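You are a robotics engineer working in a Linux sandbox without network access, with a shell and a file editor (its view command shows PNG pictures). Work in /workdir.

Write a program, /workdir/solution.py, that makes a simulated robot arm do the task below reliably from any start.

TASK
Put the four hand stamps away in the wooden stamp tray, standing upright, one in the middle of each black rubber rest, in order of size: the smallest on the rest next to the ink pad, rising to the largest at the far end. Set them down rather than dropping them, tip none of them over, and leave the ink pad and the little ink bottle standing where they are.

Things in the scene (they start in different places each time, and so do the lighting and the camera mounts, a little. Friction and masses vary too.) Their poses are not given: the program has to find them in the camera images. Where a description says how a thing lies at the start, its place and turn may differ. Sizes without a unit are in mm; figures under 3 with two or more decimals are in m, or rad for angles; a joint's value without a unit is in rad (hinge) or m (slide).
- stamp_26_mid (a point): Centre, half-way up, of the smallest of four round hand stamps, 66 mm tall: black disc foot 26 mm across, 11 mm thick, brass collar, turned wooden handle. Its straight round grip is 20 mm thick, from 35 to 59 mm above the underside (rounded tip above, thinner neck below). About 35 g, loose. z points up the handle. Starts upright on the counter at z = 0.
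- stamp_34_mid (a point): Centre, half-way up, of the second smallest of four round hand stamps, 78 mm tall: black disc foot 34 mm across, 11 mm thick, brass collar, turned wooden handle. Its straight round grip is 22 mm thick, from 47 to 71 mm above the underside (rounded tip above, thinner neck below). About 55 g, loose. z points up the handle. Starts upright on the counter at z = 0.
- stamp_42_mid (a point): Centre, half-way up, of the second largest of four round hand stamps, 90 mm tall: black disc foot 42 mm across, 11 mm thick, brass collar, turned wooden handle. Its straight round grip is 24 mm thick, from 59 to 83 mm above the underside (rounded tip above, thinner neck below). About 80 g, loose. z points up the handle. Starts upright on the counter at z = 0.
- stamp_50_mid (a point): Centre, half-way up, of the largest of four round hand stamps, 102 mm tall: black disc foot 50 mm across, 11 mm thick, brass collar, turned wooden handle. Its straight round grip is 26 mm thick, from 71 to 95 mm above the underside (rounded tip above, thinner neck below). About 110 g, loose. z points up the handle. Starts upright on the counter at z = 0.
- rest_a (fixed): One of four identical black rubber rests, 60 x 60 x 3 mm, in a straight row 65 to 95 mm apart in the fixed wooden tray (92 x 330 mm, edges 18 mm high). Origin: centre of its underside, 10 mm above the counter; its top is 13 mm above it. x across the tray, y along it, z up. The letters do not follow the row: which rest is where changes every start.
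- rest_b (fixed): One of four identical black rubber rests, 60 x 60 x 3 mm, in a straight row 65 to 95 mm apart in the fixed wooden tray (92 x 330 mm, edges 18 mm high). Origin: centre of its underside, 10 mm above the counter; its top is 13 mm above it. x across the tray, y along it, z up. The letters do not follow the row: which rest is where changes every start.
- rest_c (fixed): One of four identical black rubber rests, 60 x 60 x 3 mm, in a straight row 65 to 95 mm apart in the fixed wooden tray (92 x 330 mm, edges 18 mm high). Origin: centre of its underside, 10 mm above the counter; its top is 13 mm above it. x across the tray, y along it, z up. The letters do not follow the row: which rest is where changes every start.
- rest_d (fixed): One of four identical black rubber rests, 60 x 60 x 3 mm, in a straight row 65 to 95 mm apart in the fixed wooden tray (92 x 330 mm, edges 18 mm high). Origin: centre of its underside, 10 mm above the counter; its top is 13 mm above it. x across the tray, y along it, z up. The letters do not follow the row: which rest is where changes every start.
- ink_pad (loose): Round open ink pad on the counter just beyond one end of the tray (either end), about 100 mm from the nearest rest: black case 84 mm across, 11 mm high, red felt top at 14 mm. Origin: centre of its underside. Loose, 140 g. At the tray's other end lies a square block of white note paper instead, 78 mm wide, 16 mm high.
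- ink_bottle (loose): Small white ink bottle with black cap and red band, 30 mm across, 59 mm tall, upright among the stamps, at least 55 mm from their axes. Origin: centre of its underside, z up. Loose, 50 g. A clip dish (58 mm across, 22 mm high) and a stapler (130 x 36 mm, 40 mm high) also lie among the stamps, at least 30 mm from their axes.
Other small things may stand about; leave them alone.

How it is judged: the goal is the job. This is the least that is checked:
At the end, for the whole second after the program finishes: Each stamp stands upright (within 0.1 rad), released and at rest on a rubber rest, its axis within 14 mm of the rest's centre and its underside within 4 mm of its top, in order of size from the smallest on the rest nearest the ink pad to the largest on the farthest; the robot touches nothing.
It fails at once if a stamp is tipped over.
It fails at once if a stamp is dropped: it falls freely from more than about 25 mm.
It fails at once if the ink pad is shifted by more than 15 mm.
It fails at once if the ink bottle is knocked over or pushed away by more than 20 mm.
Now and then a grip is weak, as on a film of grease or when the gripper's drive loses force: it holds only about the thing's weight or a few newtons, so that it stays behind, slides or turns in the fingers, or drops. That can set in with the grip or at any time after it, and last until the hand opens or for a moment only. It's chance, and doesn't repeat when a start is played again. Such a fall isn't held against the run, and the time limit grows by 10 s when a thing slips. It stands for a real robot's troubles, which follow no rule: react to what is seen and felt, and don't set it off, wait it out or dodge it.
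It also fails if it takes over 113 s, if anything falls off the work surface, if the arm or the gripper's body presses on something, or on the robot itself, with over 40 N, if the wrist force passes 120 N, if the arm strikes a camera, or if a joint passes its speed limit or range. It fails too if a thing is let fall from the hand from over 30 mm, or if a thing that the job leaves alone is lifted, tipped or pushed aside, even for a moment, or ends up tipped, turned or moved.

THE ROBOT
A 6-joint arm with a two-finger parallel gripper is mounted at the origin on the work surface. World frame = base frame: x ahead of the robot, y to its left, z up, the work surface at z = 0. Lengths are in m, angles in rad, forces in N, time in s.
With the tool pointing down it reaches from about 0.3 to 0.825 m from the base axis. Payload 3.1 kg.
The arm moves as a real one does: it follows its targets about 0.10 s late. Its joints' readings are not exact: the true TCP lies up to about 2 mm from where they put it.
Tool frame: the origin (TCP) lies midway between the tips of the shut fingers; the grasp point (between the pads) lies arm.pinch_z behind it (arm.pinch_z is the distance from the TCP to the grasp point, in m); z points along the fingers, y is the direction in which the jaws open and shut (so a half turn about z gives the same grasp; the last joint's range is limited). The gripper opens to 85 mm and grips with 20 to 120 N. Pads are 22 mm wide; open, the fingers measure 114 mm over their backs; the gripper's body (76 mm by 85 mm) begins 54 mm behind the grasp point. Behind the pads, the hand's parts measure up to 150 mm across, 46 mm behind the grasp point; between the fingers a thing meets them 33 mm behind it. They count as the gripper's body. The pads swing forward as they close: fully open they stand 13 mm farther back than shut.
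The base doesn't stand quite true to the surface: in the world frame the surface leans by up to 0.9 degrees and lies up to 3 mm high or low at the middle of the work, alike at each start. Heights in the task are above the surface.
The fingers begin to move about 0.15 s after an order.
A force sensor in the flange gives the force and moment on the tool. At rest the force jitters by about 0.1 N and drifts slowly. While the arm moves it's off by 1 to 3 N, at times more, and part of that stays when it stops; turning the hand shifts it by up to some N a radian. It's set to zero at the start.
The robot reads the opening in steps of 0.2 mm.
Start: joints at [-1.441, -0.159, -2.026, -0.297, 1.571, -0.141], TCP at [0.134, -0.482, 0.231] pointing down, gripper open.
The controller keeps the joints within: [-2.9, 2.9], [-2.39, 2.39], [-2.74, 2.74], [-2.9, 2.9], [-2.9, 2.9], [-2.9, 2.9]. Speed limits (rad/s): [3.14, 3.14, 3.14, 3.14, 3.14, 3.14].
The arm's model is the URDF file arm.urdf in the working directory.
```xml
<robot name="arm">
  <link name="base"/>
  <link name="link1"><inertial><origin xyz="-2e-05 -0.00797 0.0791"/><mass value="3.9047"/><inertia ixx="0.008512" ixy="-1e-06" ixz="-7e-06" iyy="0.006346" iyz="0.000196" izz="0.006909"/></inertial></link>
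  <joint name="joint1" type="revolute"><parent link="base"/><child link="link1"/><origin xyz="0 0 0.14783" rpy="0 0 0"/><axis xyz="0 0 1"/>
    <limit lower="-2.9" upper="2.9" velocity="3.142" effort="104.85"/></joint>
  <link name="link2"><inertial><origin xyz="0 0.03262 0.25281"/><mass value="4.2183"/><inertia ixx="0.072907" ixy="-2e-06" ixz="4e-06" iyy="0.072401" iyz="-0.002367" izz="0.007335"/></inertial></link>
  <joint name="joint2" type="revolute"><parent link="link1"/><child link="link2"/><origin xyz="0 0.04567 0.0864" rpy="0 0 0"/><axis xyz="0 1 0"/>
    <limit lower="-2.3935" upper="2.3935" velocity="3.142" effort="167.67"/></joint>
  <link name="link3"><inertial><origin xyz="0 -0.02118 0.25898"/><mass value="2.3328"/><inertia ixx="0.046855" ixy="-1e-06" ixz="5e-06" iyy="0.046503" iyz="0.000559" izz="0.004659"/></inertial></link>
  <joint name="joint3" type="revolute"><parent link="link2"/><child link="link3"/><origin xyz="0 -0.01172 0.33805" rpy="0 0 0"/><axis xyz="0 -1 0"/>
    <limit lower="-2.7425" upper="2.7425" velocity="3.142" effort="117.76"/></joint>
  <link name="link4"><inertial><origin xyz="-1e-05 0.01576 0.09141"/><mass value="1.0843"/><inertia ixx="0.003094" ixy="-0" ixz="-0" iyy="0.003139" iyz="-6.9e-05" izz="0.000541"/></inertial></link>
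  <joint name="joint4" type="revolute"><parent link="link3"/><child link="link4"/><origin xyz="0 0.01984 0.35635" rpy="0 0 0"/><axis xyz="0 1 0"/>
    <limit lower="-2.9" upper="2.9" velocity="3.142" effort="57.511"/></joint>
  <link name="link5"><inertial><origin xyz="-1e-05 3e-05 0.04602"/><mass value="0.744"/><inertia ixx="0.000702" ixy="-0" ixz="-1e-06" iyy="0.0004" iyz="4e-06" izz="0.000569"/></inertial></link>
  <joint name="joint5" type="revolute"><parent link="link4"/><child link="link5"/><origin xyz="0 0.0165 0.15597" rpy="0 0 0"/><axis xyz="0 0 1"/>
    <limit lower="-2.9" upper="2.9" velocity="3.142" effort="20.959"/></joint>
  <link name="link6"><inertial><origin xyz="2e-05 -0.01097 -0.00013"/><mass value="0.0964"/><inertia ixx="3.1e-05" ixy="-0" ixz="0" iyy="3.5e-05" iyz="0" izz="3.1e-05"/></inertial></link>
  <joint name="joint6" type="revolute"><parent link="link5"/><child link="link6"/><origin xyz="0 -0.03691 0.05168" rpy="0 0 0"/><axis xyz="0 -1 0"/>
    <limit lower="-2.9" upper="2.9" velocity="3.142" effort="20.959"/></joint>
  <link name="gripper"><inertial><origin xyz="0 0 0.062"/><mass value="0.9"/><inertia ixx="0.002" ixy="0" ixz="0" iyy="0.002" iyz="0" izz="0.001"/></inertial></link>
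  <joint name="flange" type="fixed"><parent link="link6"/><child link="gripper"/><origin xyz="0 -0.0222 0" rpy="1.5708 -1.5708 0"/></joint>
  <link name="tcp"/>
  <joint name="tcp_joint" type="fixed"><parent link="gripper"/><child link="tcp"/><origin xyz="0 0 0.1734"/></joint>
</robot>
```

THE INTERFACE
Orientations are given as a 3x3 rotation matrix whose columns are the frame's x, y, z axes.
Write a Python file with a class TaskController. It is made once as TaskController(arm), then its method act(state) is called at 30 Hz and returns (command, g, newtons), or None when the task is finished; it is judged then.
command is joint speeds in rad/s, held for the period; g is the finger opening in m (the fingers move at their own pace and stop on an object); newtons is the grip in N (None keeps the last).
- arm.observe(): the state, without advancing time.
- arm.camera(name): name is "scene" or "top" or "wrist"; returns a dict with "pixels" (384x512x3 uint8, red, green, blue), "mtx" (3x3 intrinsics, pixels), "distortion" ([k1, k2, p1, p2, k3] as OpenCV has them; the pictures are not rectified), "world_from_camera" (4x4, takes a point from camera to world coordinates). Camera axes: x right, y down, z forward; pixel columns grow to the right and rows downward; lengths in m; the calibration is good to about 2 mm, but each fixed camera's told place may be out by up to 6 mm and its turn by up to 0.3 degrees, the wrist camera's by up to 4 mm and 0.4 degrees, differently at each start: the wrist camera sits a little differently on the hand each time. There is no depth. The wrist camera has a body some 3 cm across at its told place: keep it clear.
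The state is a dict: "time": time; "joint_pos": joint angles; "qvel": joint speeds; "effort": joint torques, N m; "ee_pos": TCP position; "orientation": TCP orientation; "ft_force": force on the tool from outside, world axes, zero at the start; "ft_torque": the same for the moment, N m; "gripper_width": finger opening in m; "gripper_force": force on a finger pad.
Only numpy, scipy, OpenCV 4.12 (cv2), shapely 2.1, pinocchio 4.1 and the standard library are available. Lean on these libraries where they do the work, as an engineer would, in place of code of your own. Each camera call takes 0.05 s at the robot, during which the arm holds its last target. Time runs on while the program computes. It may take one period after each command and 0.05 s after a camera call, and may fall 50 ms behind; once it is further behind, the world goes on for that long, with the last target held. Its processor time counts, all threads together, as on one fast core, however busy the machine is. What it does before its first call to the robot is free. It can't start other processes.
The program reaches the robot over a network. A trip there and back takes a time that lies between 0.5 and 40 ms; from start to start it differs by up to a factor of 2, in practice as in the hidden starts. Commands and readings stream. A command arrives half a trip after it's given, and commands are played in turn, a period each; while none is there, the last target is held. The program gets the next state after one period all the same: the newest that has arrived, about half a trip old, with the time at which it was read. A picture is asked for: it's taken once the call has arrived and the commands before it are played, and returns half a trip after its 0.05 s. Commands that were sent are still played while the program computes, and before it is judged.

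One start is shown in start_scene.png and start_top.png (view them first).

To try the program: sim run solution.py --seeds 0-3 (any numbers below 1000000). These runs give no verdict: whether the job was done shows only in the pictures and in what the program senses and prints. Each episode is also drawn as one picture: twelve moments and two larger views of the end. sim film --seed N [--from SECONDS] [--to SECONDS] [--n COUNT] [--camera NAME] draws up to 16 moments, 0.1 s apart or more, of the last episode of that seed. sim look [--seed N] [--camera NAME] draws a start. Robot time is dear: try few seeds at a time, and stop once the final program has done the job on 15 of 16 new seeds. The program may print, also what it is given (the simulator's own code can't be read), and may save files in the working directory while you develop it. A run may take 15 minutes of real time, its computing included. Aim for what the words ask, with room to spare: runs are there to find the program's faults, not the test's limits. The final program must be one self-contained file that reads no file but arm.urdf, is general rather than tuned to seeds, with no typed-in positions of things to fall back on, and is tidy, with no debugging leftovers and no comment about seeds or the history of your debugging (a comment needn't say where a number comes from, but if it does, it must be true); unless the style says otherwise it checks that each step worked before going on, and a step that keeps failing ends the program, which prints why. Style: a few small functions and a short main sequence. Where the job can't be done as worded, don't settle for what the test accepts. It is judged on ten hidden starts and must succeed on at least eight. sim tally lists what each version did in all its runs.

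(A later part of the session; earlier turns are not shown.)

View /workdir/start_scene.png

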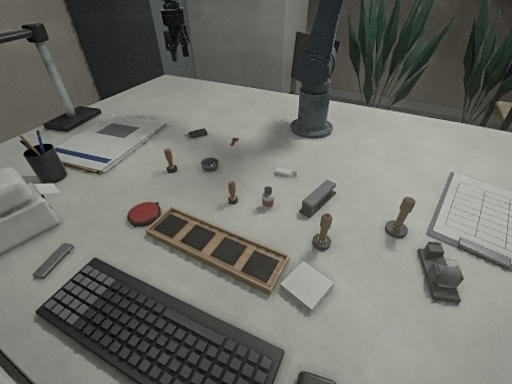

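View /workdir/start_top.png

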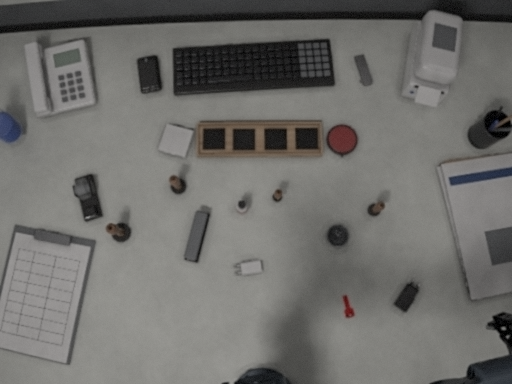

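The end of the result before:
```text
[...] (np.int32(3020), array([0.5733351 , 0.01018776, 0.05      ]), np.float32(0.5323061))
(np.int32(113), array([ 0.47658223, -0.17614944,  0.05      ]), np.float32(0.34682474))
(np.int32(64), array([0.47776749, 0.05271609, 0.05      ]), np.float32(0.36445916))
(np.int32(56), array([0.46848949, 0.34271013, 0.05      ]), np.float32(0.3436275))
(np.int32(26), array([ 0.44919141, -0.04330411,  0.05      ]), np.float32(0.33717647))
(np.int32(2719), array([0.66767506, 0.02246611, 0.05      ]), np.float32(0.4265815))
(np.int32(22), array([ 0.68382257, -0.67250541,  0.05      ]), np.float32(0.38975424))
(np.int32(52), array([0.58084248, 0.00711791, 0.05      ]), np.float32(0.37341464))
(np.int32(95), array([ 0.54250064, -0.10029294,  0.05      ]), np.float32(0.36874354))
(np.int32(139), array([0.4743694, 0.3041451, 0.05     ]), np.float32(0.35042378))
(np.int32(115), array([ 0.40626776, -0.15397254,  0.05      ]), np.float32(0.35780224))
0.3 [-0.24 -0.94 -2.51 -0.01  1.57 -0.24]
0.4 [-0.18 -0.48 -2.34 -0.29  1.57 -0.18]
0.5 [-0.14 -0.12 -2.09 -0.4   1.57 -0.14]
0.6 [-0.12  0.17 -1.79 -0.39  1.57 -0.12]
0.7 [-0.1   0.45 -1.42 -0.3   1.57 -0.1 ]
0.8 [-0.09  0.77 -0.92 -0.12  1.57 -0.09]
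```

```bash
cd /workdir; sim run dev/base.py --seeds 2-3; python - <<'E'
import pickle,cv2,numpy as np
for k in (0,1):
    log,tr=pickle.load(open(f'data/c1_{k}.pkl','rb'))
    ims=[v['pixels'][...,::-1] for t,v,s in log[2:]][:12]
    while len(ims)<12: ims.append(ims[0]*0)
    cv2.imwrite(f'pics/m{k}.png',np.vstack([np.hstack(ims[i:i+3]) for i in (0,3,6,9)]))
E
```

View /workdir/pics/m0.png

View /workdir/pics/m1.png

```text
seed 2: ran (23.94 s)
  peaks (forces smoothed over 0.04 s; joint_speed as a share of its limit): {'wrist_N': 4.41, 'joint_speed': 0.64}
  printed:
    [(np.int32(69), array([ 0.69387068, -0.67102375,  0.05      ]), np.float32(0.4745135)), (np.int32(2987), array([ 0.57734843, -0.01904598,  0.05      ]), np.float32(0.5134499)), (np.int32(143), array([0.5432287 , 0.31041008, 0.05      ]), np.float32(0.39736596)), (np.int32(75), array([0.4828124 , 0.05043048, 0.05      ]), np.float32(0.39507484)), (np.int32(107), array([ 0.44124785, -0.09313168,  0.05      ]), np.float32(0.39906785)), (np.int32(72), array([ 0.33417269, -0.27130842,  0.05      ]), np.float32(0.3935852))]
    [-0.15  0.09 -1.82 -0.34  1.57 -1.69] [ 0.001  -0.0009  0.0056 -0.0065 -0.0027  0.0002] [ 3.4 -0.6  5. ] [-2.9  1.7 -0.4]
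    [-0.16  0.03 -1.88 -0.34  1.57 -0.13] [-0.0013  0.0008  0.008  -0.0074 -0.0036 -0.0004] [ 4.3 -2.3  5.5] [-0.3  1.7  0.4]
    [-0.15  0.09 -1.82 -0.34  1.57  1.45] [-0.0019 -0.001   0.0054 -0.0092 -0.0036  0.    ] [ 3.8 -2.6  5.4] [-0.9 -1.3  0.5]
    [-0.85 -0.23 -2.4  -0.6   1.57 -0.16] [-0.0047  0.0005  0.0079 -0.0066 -0.0049  0.0004] [ 1.1 -6.   5.2] [-0.4  0.4 -0.5]
    [-0.85 -0.23 -2.4  -0.6   1.57 -1.73] [-0.0015 -0.0001  0.0068 -0.0073 -0.0035 -0.0001] [ 2.1 -4.5  5. ] [-2.4  1.4  0.3]
    [-0.36 -0.16 -2.34 -0.61  1.57 -0.16] [ 0.0024 -0.0008  0.0054 -0.0078 -0.0013 -0.0004] [ 4.1 -0.7  4.7] [-0.   1.5 -0.1]
    [-0.36 -0.16 -2.34 -0.61  1.57 -1.73] [-0.0014 -0.0001  0.0066 -0.0078 -0.0035  0.0004] [ 3.9 -3.   5. ] [-2.3  2.   0.2]
    [-0.04 -0.05 -2.25 -0.63  1.57 -0.15] [-0.002   0.0001  0.0069 -0.0074 -0.0041 -0.0004] [ 4.8 -2.1  4.9] [-0.5  2.   0.5]
    [-0.04 -0.05 -2.25 -0.63  1.57 -1.72] [-0.0012  0.0001  0.0069 -0.0075 -0.0034  0.0004] [ 4.8 -1.6  5. ] [-3.   1.4 -0. ]
    [ 0.41  0.34 -1.79 -0.56  1.57 -0.11] [-0.0013  0.      0.0066 -0.0086 -0.0021 -0.0004] [4.9 0.7 5.1] [-0.6  2.  -0.2]
    [ 0.41  0.34 -1.79 -0.56  1.57 -1.68] [-0.0012  0.      0.0067 -0.0077 -0.0035  0.0004] [4.9 0.4 5. ] [-3.3  1.   0. ]
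seed 3: ran (23.73 s)
  peaks (forces smoothed over 0.04 s; joint_speed as a share of its limit): {'wrist_N': 4.04, 'joint_speed': 0.64}
  printed:
    [(np.int32(2613), array([ 0.61784738, -0.13726488,  0.05      ]), np.float32(0.5029292)), (np.int32(48), array([0.51678611, 0.01679773, 0.05      ]), np.float32(0.4127556)), (np.int32(18), array([0.43701548, 0.30749701, 0.05      ]), np.float32(0.40242773)), (np.int32(58), array([ 0.42688303, -0.14898001,  0.05      ]), np.float32(0.40985465)), (np.int32(56), array([ 0.3774568 , -0.32496841,  0.05      ]), np.float32(0.39352274))]
    [-0.33  0.25 -1.64 -0.31  1.57 -1.68] [ 0.0008 -0.0008  0.0057 -0.0066 -0.0028  0.0002] [ 3.2 -1.2  5. ] [-2.6 -2.  -0.9]
    [-0.34  0.19 -1.71 -0.32  1.57 -0.11] [-0.0013  0.0008  0.0079 -0.0073 -0.003  -0.0004] [ 3.7 -2.9  5.4] [-1.4  0.4 -0.6]
    [-0.33  0.25 -1.64 -0.31  1.57  1.46] [-0.0019 -0.0011  0.0055 -0.0086 -0.0037  0.    ] [ 3.1 -3.2  5.5] [ 0.7 -0.7 -0.4]
    [-0.85 -0.01 -2.21 -0.63  1.57 -0.14] [-0.0046  0.0005  0.0078 -0.0067 -0.0048  0.0004] [ 0.9 -6.2  5. ] [-0.7 -0.1 -0.8]
    [-0.85 -0.01 -2.21 -0.63  1.57 -1.71] [-0.0016 -0.0001  0.0069 -0.0073 -0.0031 -0.    ] [ 2.  -4.6  5. ] [-2.5 -1.2 -0.6]
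    [-0.49 -0.15 -2.34 -0.62  1.57 -0.16] [ 0.0023 -0.0009  0.0066 -0.0086 -0.0014 -0.0004] [ 4.5 -1.6  5.5] [-1.5  0.6 -1. ]
    [-0.49 -0.15 -2.34 -0.62  1.57 -1.73] [-0.0014 -0.0009  0.0066 -0.0077 -0.0035  0.0004] [ 3.6 -3.5  5.3] [-2.3 -1.1 -1.1]
    [-0.1   0.05 -2.15 -0.63  1.57 -0.14] [-0.002  -0.0004  0.0056 -0.0064 -0.004  -0.0004] [ 3.9 -2.4  4.4] [-2.  -0.6 -1.1]
    [-0.1   0.05 -2.15 -0.63  1.57 -1.71] [-0.0012 -0.0001  0.0066 -0.0073 -0.004   0.0004] [ 4.5 -2.1  4.9] [-2.2 -1.9 -0.4]
    [ 0.48  0.1  -2.1  -0.62  1.57 -0.13] [-0.001   0.      0.0069 -0.009  -0.0021 -0.0004] [5.1 1.5 5.3] [-2.6 -1.4 -0.2]
    [ 0.48  0.1  -2.1  -0.62  1.57 -1.7 ] [-0.0011 -0.      0.0069 -0.0078 -0.0029  0.0004] [4.9 1.2 5.1] [-1.5 -2.5 -0.5]
seed 2 drawn, picture: /workdir/pics/film_4_2.png
seed 3 drawn, picture: /workdir/pics/film_4_3.png
2 run
```

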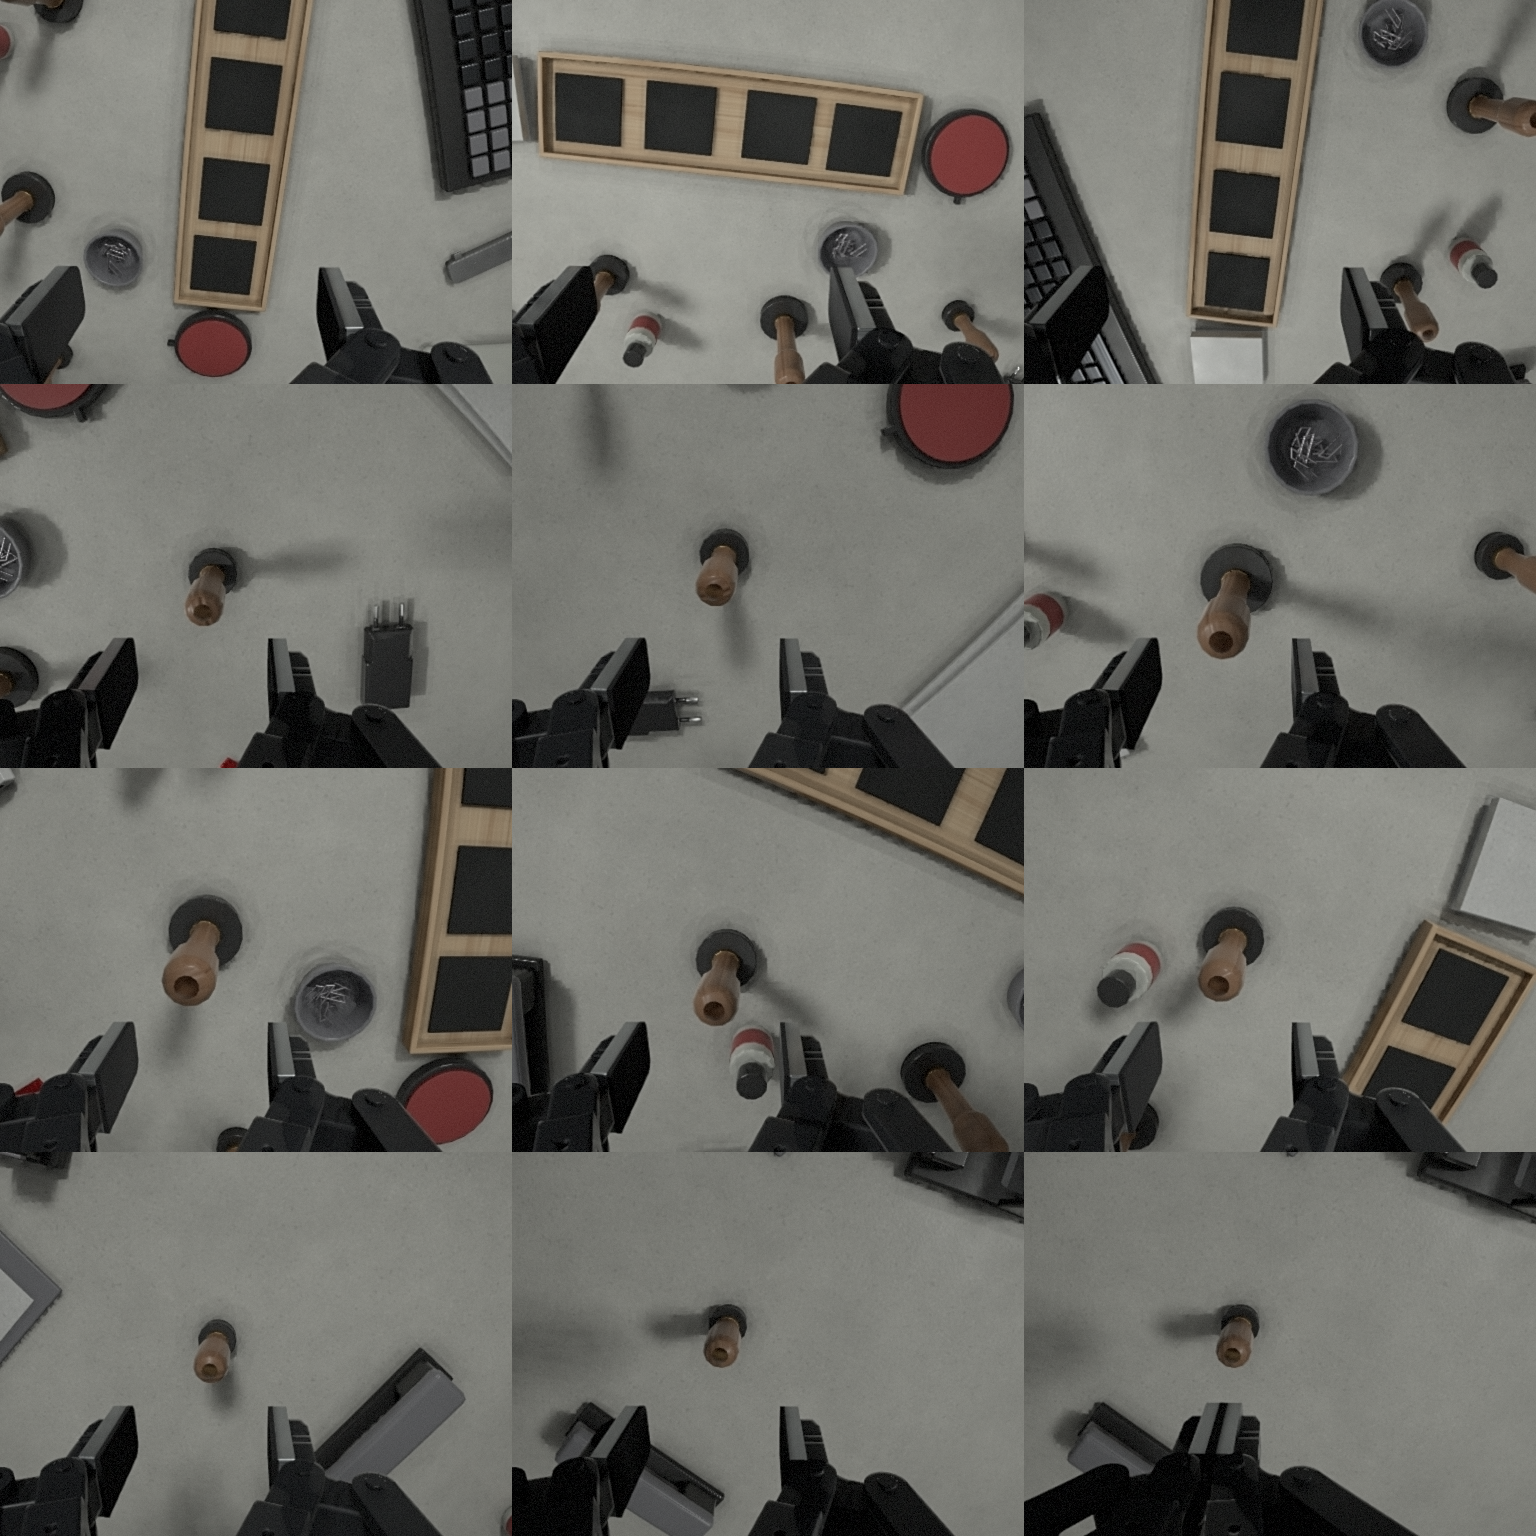

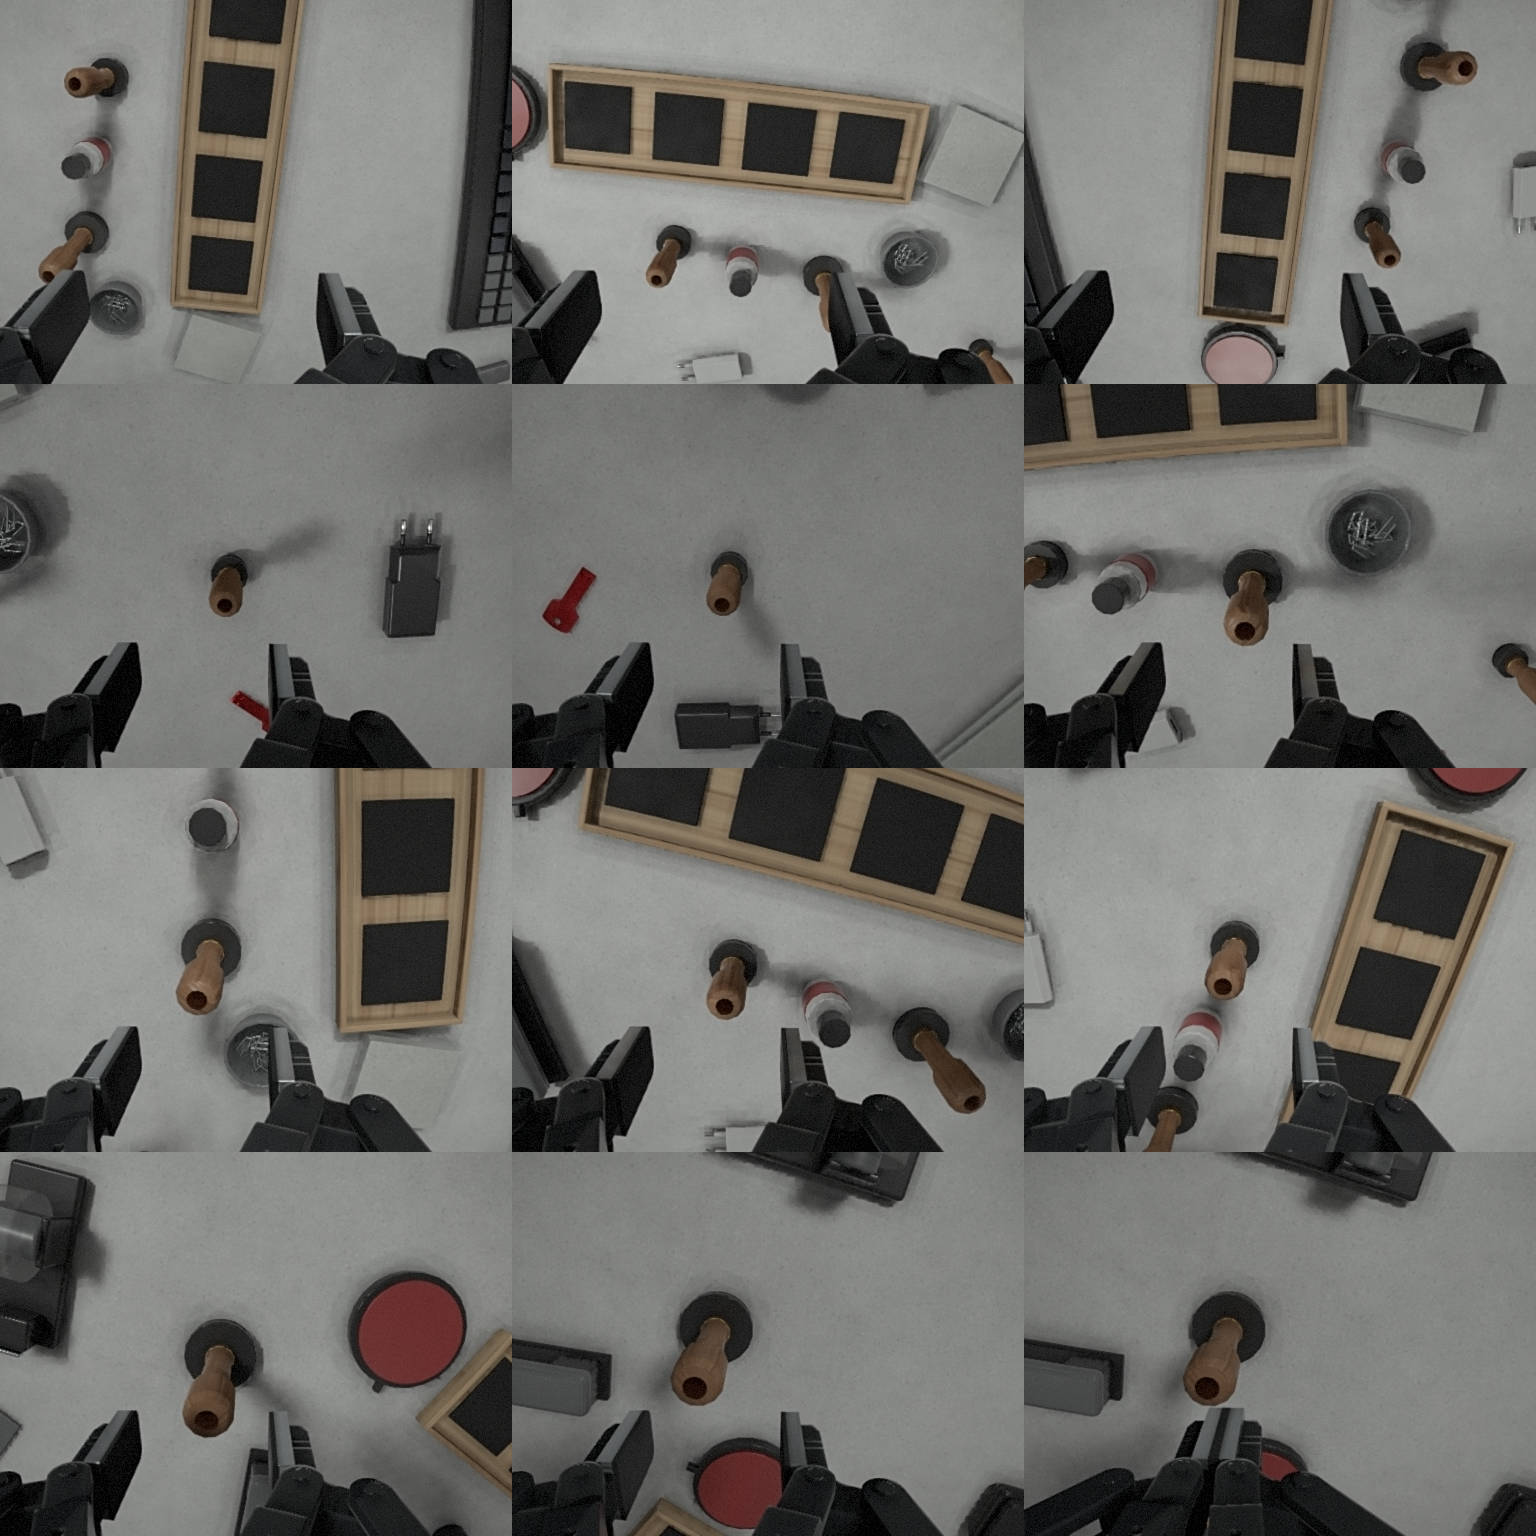

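```bash
cd /workdir; python - <<'E'
import pickle,cv2,numpy as np
np.set_printoptions(precision=1,suppress=True,linewidth=200)
log,tr=pickle.load(open(f'data/c1_1.pkl','rb'))
q0=np.array([-1.441, -0.159, -2.026, -0.297, 1.571, -0.141]); off=q0-tr[0][1]
for s,q,g in tr[:6]+tr[40:70]+tr[215:275]+tr[-32:]:
    print('%.3f'%s['time'],1000*(s['joint_pos']-q-off),s['ft_force'],round(s['gripper_width'],4),round(s['gripper_force'],1))
for t,v,s in log[2:]:
  T=np.eye(4);T[:3,:3]=s['orientation'];T[:3,3]=s['ee_pos']
  print((np.linalg.inv(T)@v['world_from_camera'])[:3,3]*1000)
ims=[]
for k,i in ((0,7),(0,8),(0,12),(1,7),(1,11),(1,5)):
    log,tr=pickle.load(open(f'data/c1_{k}.pkl','rb'))
    ims.append(cv2.resize(log[i][1]['pixels'][120:290,150:280,::-1],None,fx=4,fy=4,interpolation=cv2.INTER_CUBIC))
cv2.imwrite('pics/m.png',np.vstack([np.hstack(ims[:3]),np.hstack(ims[3:])]))
E
```

View /workdir/pics/m.png

```text
0.167 [ 1.3  0.4 -6.9  7.7  3.  -0. ] [-0.1  0.  -0. ] 0.0855 0.0
0.200 [ 0.2  0.2 -7.1  7.8  3.   1.3] [-0.2 -0.3 -0.4] 0.0855 0.0
0.233 [-2.5 -0.3 -7.5  7.9  3.   4.5] [-0.2 -0.2 -0.2] 0.0855 0.0
0.267 [-7.5 -1.3 -8.3  8.   3.1 10.6] [ 0.1 -0.2  0. ] 0.0855 0.0
0.300 [-15.3  -2.8  -9.6   8.4   3.1  20. ] [-0.1 -0.4 -0.1] 0.0855 0.0
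0.333 [-25.8  -4.9 -11.5   8.8   3.1  29.4] [-0.2 -0.4 -0.4] 0.0851 0.0
1.500 [-16.9  -9.8 -11.5   7.3   4.4  30.3] [-1.6  2.2 -1. ] 0.085 0.0
1.533 [ -8.7  -8.2 -10.2   7.    4.3  20.1] [-2.   3.2 -1.6] 0.085 0.0
1.567 [-2.5 -6.9 -9.   6.5  4.2 12.2] [-3.2  3.8 -0.3] 0.085 0.0
1.600 [ 1.  -5.7 -7.8  5.6  3.2  7. ] [-2.6  2.9 -0.3] 0.085 0.0
1.633 [ 2.3 -4.8 -6.6  4.7  2.5  3.9] [-2.9  1.6 -0.2] 0.085 0.0
1.667 [ 2.5 -4.1 -5.5  4.   1.9  2.2] [-3.4  1.4 -0.3] 0.085 0.0
1.700 [ 2.4 -3.5 -4.5  3.4  1.5  1.2] [-3.2  1.1  0. ] 0.085 0.0
1.733 [ 2.4 -2.9 -3.8  2.9  1.2  0.7] [-3.3  1.4 -0.6] 0.085 0.0
1.767 [ 2.5 -2.4 -3.2  2.6  1.1  0.4] [-3.4  1.8 -0.6] 0.085 0.0
1.800 [ 2.4 -1.9 -2.8  2.3  0.9  0.3] [-3.4  1.5 -0.3] 0.085 0.0
1.833 [ 2.4 -1.5 -2.4  2.   0.7  0.2] [-2.8  1.1 -0.7] 0.085 0.0
1.867 [ 2.5 -1.1 -2.   1.7  0.6  0.1] [-3.   1.3 -0.7] 0.085 0.0
1.900 [ 2.5 -0.8 -1.7  1.5  0.6  0.1] [-3.1  1.7 -0.2] 0.085 0.0
1.933 [ 2.4 -0.6 -1.5  1.3  0.4  0. ] [-3.3  1.4 -0.3] 0.085 0.0
1.967 [ 2.4 -0.4 -1.3  1.2  0.3 -0. ] [-2.9  1.7 -0.4] 0.085 0.0
2.083 [ 2.4  0.1 -0.7  0.8  0.1 -0.3] [-3.1  1.5 -0.5] 0.085 0.0
2.117 [ 2.5  0.2 -0.6  0.7  0.1 -1.5] [-3.   1.7 -0.5] 0.085 0.0
2.150 [ 2.4  0.4 -0.4  0.6  0.1 -4.6] [-3.1  1.2 -0.7] 0.085 0.0
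2.183 [  2.1   0.6  -0.1   0.6   0.1 -10.3] [-2.8  1.9 -0.2] 0.085 0.0
2.217 [  1.8   1.    0.2   0.5   0.1 -19.3] [-3.2  1.7 -0.2] 0.085 0.0
2.250 [  1.5   1.5   0.7   0.5   0.1 -30.4] [-3.7  1.5 -0.2] 0.085 0.0
2.283 [  1.4   2.1   1.4   0.5   0.1 -41.1] [-2.7  1.6 -0.1] 0.085 0.0
2.317 [  1.2   2.9   2.2   0.5   0.1 -53.3] [-3.2  1.7  0.1] 0.085 0.0
2.350 [  1.1   3.9   3.3   0.5   0.1 -67.1] [-2.9  2.2  0. ] 0.085 0.0
2.383 [  1.    5.    4.5   0.6   0.1 -81.7] [-3.4  1.6 -0.2] 0.085 0.0
2.417 [  1.    6.3   5.9   0.6   0.1 -96.7] [-3.4  2.1  0. ] 0.085 0.0
2.450 [   1.     7.8    7.5    0.6    0.1 -112. ] [-3.   1.9 -0.5] 0.085 0.0
2.483 [   1.     9.5    9.2    0.6    0.1 -127. ] [-2.9  1.9 -0.6] 0.085 0.0
2.517 [   1.    11.3   11.1    0.7    0.1 -141.7] [-2.8  1.9 -0.3] 0.085 0.0
2.550 [   1.    13.    13.     0.8    0.1 -155.7] [-3.2  1.9 -0.4] 0.085 0.0
7.575 [-3.2  3.5  4.7  3.4 -5.3  1.9] [0.4 0.8 0.1] 0.05 0.0
7.608 [-3.3  3.   3.9  2.9 -4.7  1.3] [0.5 0.7 0.7] 0.05 0.0
7.642 [-3.2  2.6  3.3  2.5 -4.   1. ] [0.5 0.6 0.1] 0.05 0.0
7.675 [-3.3  2.2  2.7  2.1 -3.5  0.7] [ 0.2  0.2 -0. ] 0.05 0.0
7.708 [-3.3  1.9  2.3  1.8 -3.1  0.6] [-0.1  0.6 -0.3] 0.05 0.0
7.742 [-3.2  1.6  1.9  1.6 -2.7  0.5] [ 0.   0.5 -0.2] 0.05 0.0
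7.775 [-3.3  1.4  1.6  1.4 -2.4  0.4] [ 0.3  0.8 -0.3] 0.05 0.0
7.808 [-3.3  1.2  1.3  1.3 -2.1  0.3] [ 0.1  0.5 -0.3] 0.05 0.0
7.842 [-3.3  1.   1.   1.1 -1.8  0.2] [-0.4  0.4 -0.5] 0.05 0.0
7.950 [-2.6  0.7  0.5  0.7 -1.2  0.2] [-0.   0.5  0.1] 0.05 0.0
7.983 [-2.3  0.6  0.4  0.7 -1.1  1.4] [0.2 0.4 0. ] 0.05 0.0
8.017 [-1.9  0.6  0.3  0.6 -1.   4.4] [0.1 0.2 0.3] 0.05 0.0
8.050 [-1.6  0.5  0.2  0.5 -0.9  9.5] [0.3 0.6 0.2] 0.05 0.0
8.083 [-1.3  0.5  0.1  0.5 -0.8 16.9] [-0.1  0.9  0.5] 0.05 0.0
8.117 [-1.   0.5  0.1  0.4 -0.7 26.3] [0.2 0.9 0.6] 0.05 0.0
8.150 [-0.8  0.5  0.   0.4 -0.6 37.6] [0.5 0.3 0.4] 0.05 0.0
8.183 [-0.6  0.4  0.   0.4 -0.6 50.2] [ 0.1 -0.   0.3] 0.05 0.0
8.217 [-0.4  0.5 -0.   0.4 -0.6 64.1] [-0.1  0.5  0. ] 0.05 0.0
8.250 [-0.3  0.4 -0.   0.4 -0.6 78.7] [-0.1  1.   0.1] 0.05 0.0
8.283 [-0.2  0.4 -0.   0.4 -0.6 93.8] [-0.2  0.6  0.2] 0.05 0.0
8.317 [ -0.2   0.4  -0.    0.4  -0.6 109.1] [ 0.3  0.8 -0.1] 0.05 0.0
8.350 [ -0.2   0.4  -0.    0.4  -0.6 124.2] [0.2 1.1 0.4] 0.05 0.0
8.383 [ -0.1   0.4  -0.    0.4  -0.6 138.9] [0.3 0.8 0.5] 0.05 0.0
8.417 [ -0.1   0.4  -0.    0.4  -0.6 153. ] [ 0.9  0.3 -0.1] 0.05 0.0
8.450 [ -0.1   0.4  -0.    0.4  -0.6 166.2] [ 1.2  0.  -0.4] 0.05 0.0
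8.483 [ -0.1   0.4  -0.    0.4  -0.6 178.3] [1.  0.3 0.1] 0.05 0.0
8.517 [ -0.1   0.4  -0.    0.4  -0.6 189.2] [-0.1  0.4  0.3] 0.05 0.0
8.550 [ -0.1   0.4  -0.    0.4  -0.6 198.7] [ 0.5  1.5 -0.6] 0.05 0.0
8.583 [ -0.1   0.4  -0.    0.4  -0.6 206.7] [ 0.2  0.7 -1.4] 0.05 0.0
8.617 [ -0.1   0.4  -0.    0.4  -0.6 213. ] [-0.7  0.6 -1. ] 0.05 0.0
8.650 [ -0.1   0.4  -0.    0.4  -0.6 217.7] [0.3 1.  0.1] 0.05 0.0
8.683 [ -0.1   0.4  -0.    0.4  -0.6 220.5] [ 0.2  1.8 -0.1] 0.05 0.0
8.717 [ -0.1   0.4  -0.    0.4  -0.6 221.6] [ 0.2  1.3 -1.1] 0.05 0.0
8.750 [ -0.1   0.4  -0.    0.4  -0.6 220.9] [ 0.5  1.5 -1.1] 0.05 0.0
8.783 [ -0.1   0.4  -0.    0.4  -0.6 218.3] [-0.5  1.2 -0.3] 0.05 0.0
8.817 [ -0.1   0.4  -0.    0.4  -0.6 214. ] [-0.3  1.   0. ] 0.05 0.0
8.850 [ -0.1   0.4  -0.    0.4  -0.6 207.9] [-1.3  1.8  0.6] 0.05 0.0
8.883 [ -0.1   0.4  -0.    0.4  -0.6 200.2] [-1.1  1.8 -0.3] 0.05 0.0
8.917 [ -0.1   0.4  -0.    0.4  -0.6 190.9] [-1.2  1.7 -0.4] 0.05 0.0
8.950 [ -0.1   0.4  -0.    0.4  -0.6 180.2] [-1.9  2.  -0.6] 0.05 0.0
8.983 [ -0.1   0.4  -0.    0.4  -0.6 168.3] [-1.4  1.6  0.5] 0.05 0.0
9.017 [ -0.1   0.4  -0.    0.4  -0.6 155.2] [-2.3  1.6  0.3] 0.05 0.0
9.050 [ -0.1   0.4  -0.    0.4  -0.6 141.3] [-1.2  1.4  0.4] 0.05 0.0
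9.083 [ -0.1   0.4  -0.    0.4  -0.6 126.6] [-1.1  1.8 -0.3] 0.05 0.0
9.117 [ -0.1   0.4  -0.    0.4  -0.6 111.5] [-1.2  1.8  0.7] 0.05 0.0
9.150 [-0.1  0.4 -0.   0.4 -0.6 96.2] [-0.8  0.8 -0.5] 0.05 0.0
9.183 [-0.1  0.4 -0.   0.4 -0.6 81. ] [-1.   1.9 -0.7] 0.05 0.0
9.217 [-0.1  0.4 -0.   0.4 -0.6 66.2] [-1.2  1.9 -1. ] 0.05 0.0
9.250 [-0.1  0.4 -0.   0.4 -0.6 52.1] [-1.2  2.3 -0.4] 0.05 0.0
9.283 [-0.1  0.4 -0.   0.4 -0.6 39.1] [-1.3  1.4 -0.2] 0.05 0.0
9.317 [-0.1  0.4 -0.   0.4 -0.6 27.6] [-2.   1.7 -0. ] 0.05 0.0
9.350 [-0.1  0.4 -0.   0.4 -0.6 17.9] [-1.2  2.3  0.4] 0.05 0.0
9.383 [-0.1  0.4 -0.   0.4 -0.6 10.5] [-2.3  1.9  0.5] 0.05 0.0
9.417 [-0.1  0.4 -0.   0.4 -0.6  5.7] [-2.3  1.9  0.1] 0.05 0.0
9.450 [-0.1  0.4 -0.   0.4 -0.6  2.8] [-2.   2.1 -0.1] 0.05 0.0
9.483 [-0.1  0.4 -0.   0.4 -0.6  1.3] [-2.2  2.1  0.3] 0.05 0.0
9.517 [-0.1  0.4 -0.   0.4 -0.6  0.5] [-2.1  1.8  0.5] 0.05 0.0
9.550 [-0.1  0.4 -0.   0.4 -0.6  0.1] [-2.1  2.   0.3] 0.05 0.0
9.583 [-0.1  0.4 -0.   0.4 -0.6 -0.1] [-1.7  1.8  0.3] 0.05 0.0
9.617 [-0.1  0.4 -0.   0.4 -0.6 -0.2] [-2.   1.8  0.2] 0.05 0.0
21.442 [ 0.3  0.6 -0.2  0.  -0.3  0.3] [-3.1  0.5 -0.3] 0.05 0.0
21.475 [ 0.2  0.6 -0.2 -0.  -0.4  0.2] [-3.3  1.   0. ] 0.05 0.0
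21.583 [ 0.2  0.6 -0.2 -0.  -0.4  0.1] [-3.5  0.9 -0. ] 0.05 0.0
21.617 [ 0.2  0.6 -0.2  0.  -0.4  0. ] [-3.1  1.1  0.1] 0.05 0.0
21.650 [ 0.3  0.6 -0.2  0.  -0.4  0. ] [-3.5  0.7  0.1] 0.05 0.0
21.683 [ 0.2  0.6 -0.2  0.  -0.4  0. ] [-3.3  0.9  0.3] 0.05 0.0
21.717 [ 0.2  0.6 -0.2  0.  -0.4 -0. ] [-3.1  0.6  0.5] 0.05 0.0
21.750 [ 0.2  0.6 -0.2  0.  -0.4 -0.1] [-3.4  1.   0. ] 0.0475 0.0
21.783 [ 0.3  0.6 -0.2 -0.  -0.4 -0.1] [-3.3  0.9  0.1] 0.0429 0.0
21.817 [ 0.2  0.6 -0.2  0.  -0.4 -0.1] [-2.9  1.1  0. ] 0.0379 0.0
21.850 [ 0.2  0.6 -0.2  0.  -0.4 -0.1] [-3.1  0.7  0.2] 0.033 0.0
21.883 [ 0.2  0.6 -0.2  0.  -0.4 -0.1] [-3.2  0.5  0.4] 0.028 0.0
21.917 [ 0.3  0.6 -0.2  0.  -0.4 -0.1] [-2.8  0.7  0.1] 0.0229 0.0
21.950 [ 0.2  0.6 -0.2  0.  -0.4 -0.1] [-3.   0.9 -0.2] 0.018 0.0
21.983 [ 0.2  0.6 -0.2  0.  -0.4 -0.1] [-2.9  0.7 -0. ] 0.013 0.0
22.017 [ 0.3  0.6 -0.2  0.  -0.4 -0.1] [-3.1  0.4 -0.1] 0.0079 0.0
22.050 [ 0.2  0.6 -0.2  0.  -0.4 -0.2] [-2.7  0.5 -0.1] 0.003 0.0
22.083 [ 0.2  0.6 -0.2  0.  -0.4 -0.2] [-2.9  0.9 -0. ] 0.0003 0.0
22.117 [ 0.2  0.6 -0.2 -0.  -0.4 -0.1] [-2.9  0.7  0.1] 0.0 0.0
22.150 [ 0.3  0.6 -0.2  0.  -0.4 -0.2] [-3.   0.8  0.1] 0.0 0.0
22.183 [ 0.2  0.6 -0.2  0.  -0.4 -0.2] [-3.2  0.9  0.3] 0.0 0.0
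22.217 [ 0.2  0.5 -0.2  0.7 -0.5 -0.2] [-2.6  0.8  0.1] 0.0 0.0
22.250 [ 0.3  0.6 -0.2  0.9 -0.4 -0.2] [-2.9  0.7  0.1] 0.0 0.0
22.283 [ 0.2  0.6 -0.2  1.  -0.4 -0.2] [-3.2  0.8  0.3] 0.0 0.0
22.317 [ 0.2  0.5 -0.1  0.9 -0.4 -0.2] [-2.9  0.8  0.1] 0.0 0.0
22.350 [ 0.2  0.6 -0.2  0.9 -0.4 -0.2] [-3.   0.7  0.1] 0.0 0.0
22.383 [ 0.3  0.6 -0.2  1.  -0.4 -0.2] [-2.4  0.7  0.3] 0.0 0.0
22.417 [ 0.2  0.6 -0.2  0.9 -0.4 -0.2] [-2.7  0.7  0.1] 0.0 0.0
22.450 [ 0.2  0.5 -0.2  0.9 -0.5 -0.2] [-3.   0.9  0.3] 0.0 0.0
22.483 [ 0.2  0.6 -0.2  0.9 -0.4 -0.2] [-2.8  0.5 -0.2] 0.0 0.0
22.517 [ 0.3  0.6 -0.2  1.  -0.4 -0.2] [-2.8  0.5 -0.1] 0.0 0.0
22.550 [ 0.2  0.6 -0.2  0.9 -0.5 -0.2] [-2.9  0.3 -0.3] 0.0 0.0
[  79.6   20.2 -143.8]
[  79.5   20.2 -143.8]
[  79.5   20.1 -143.7]
[  79.5   20.1 -143.8]
[  79.6   20.2 -143.8]
[  79.6   20.4 -143.8]
[  79.6   20.2 -143.8]
[  79.6   20.1 -143.8]
[  79.5   20.2 -143.8]
[  79.6   20.1 -143.7]
[  79.6   20.2 -143.8]
[  79.6   20.2 -143.8]
```

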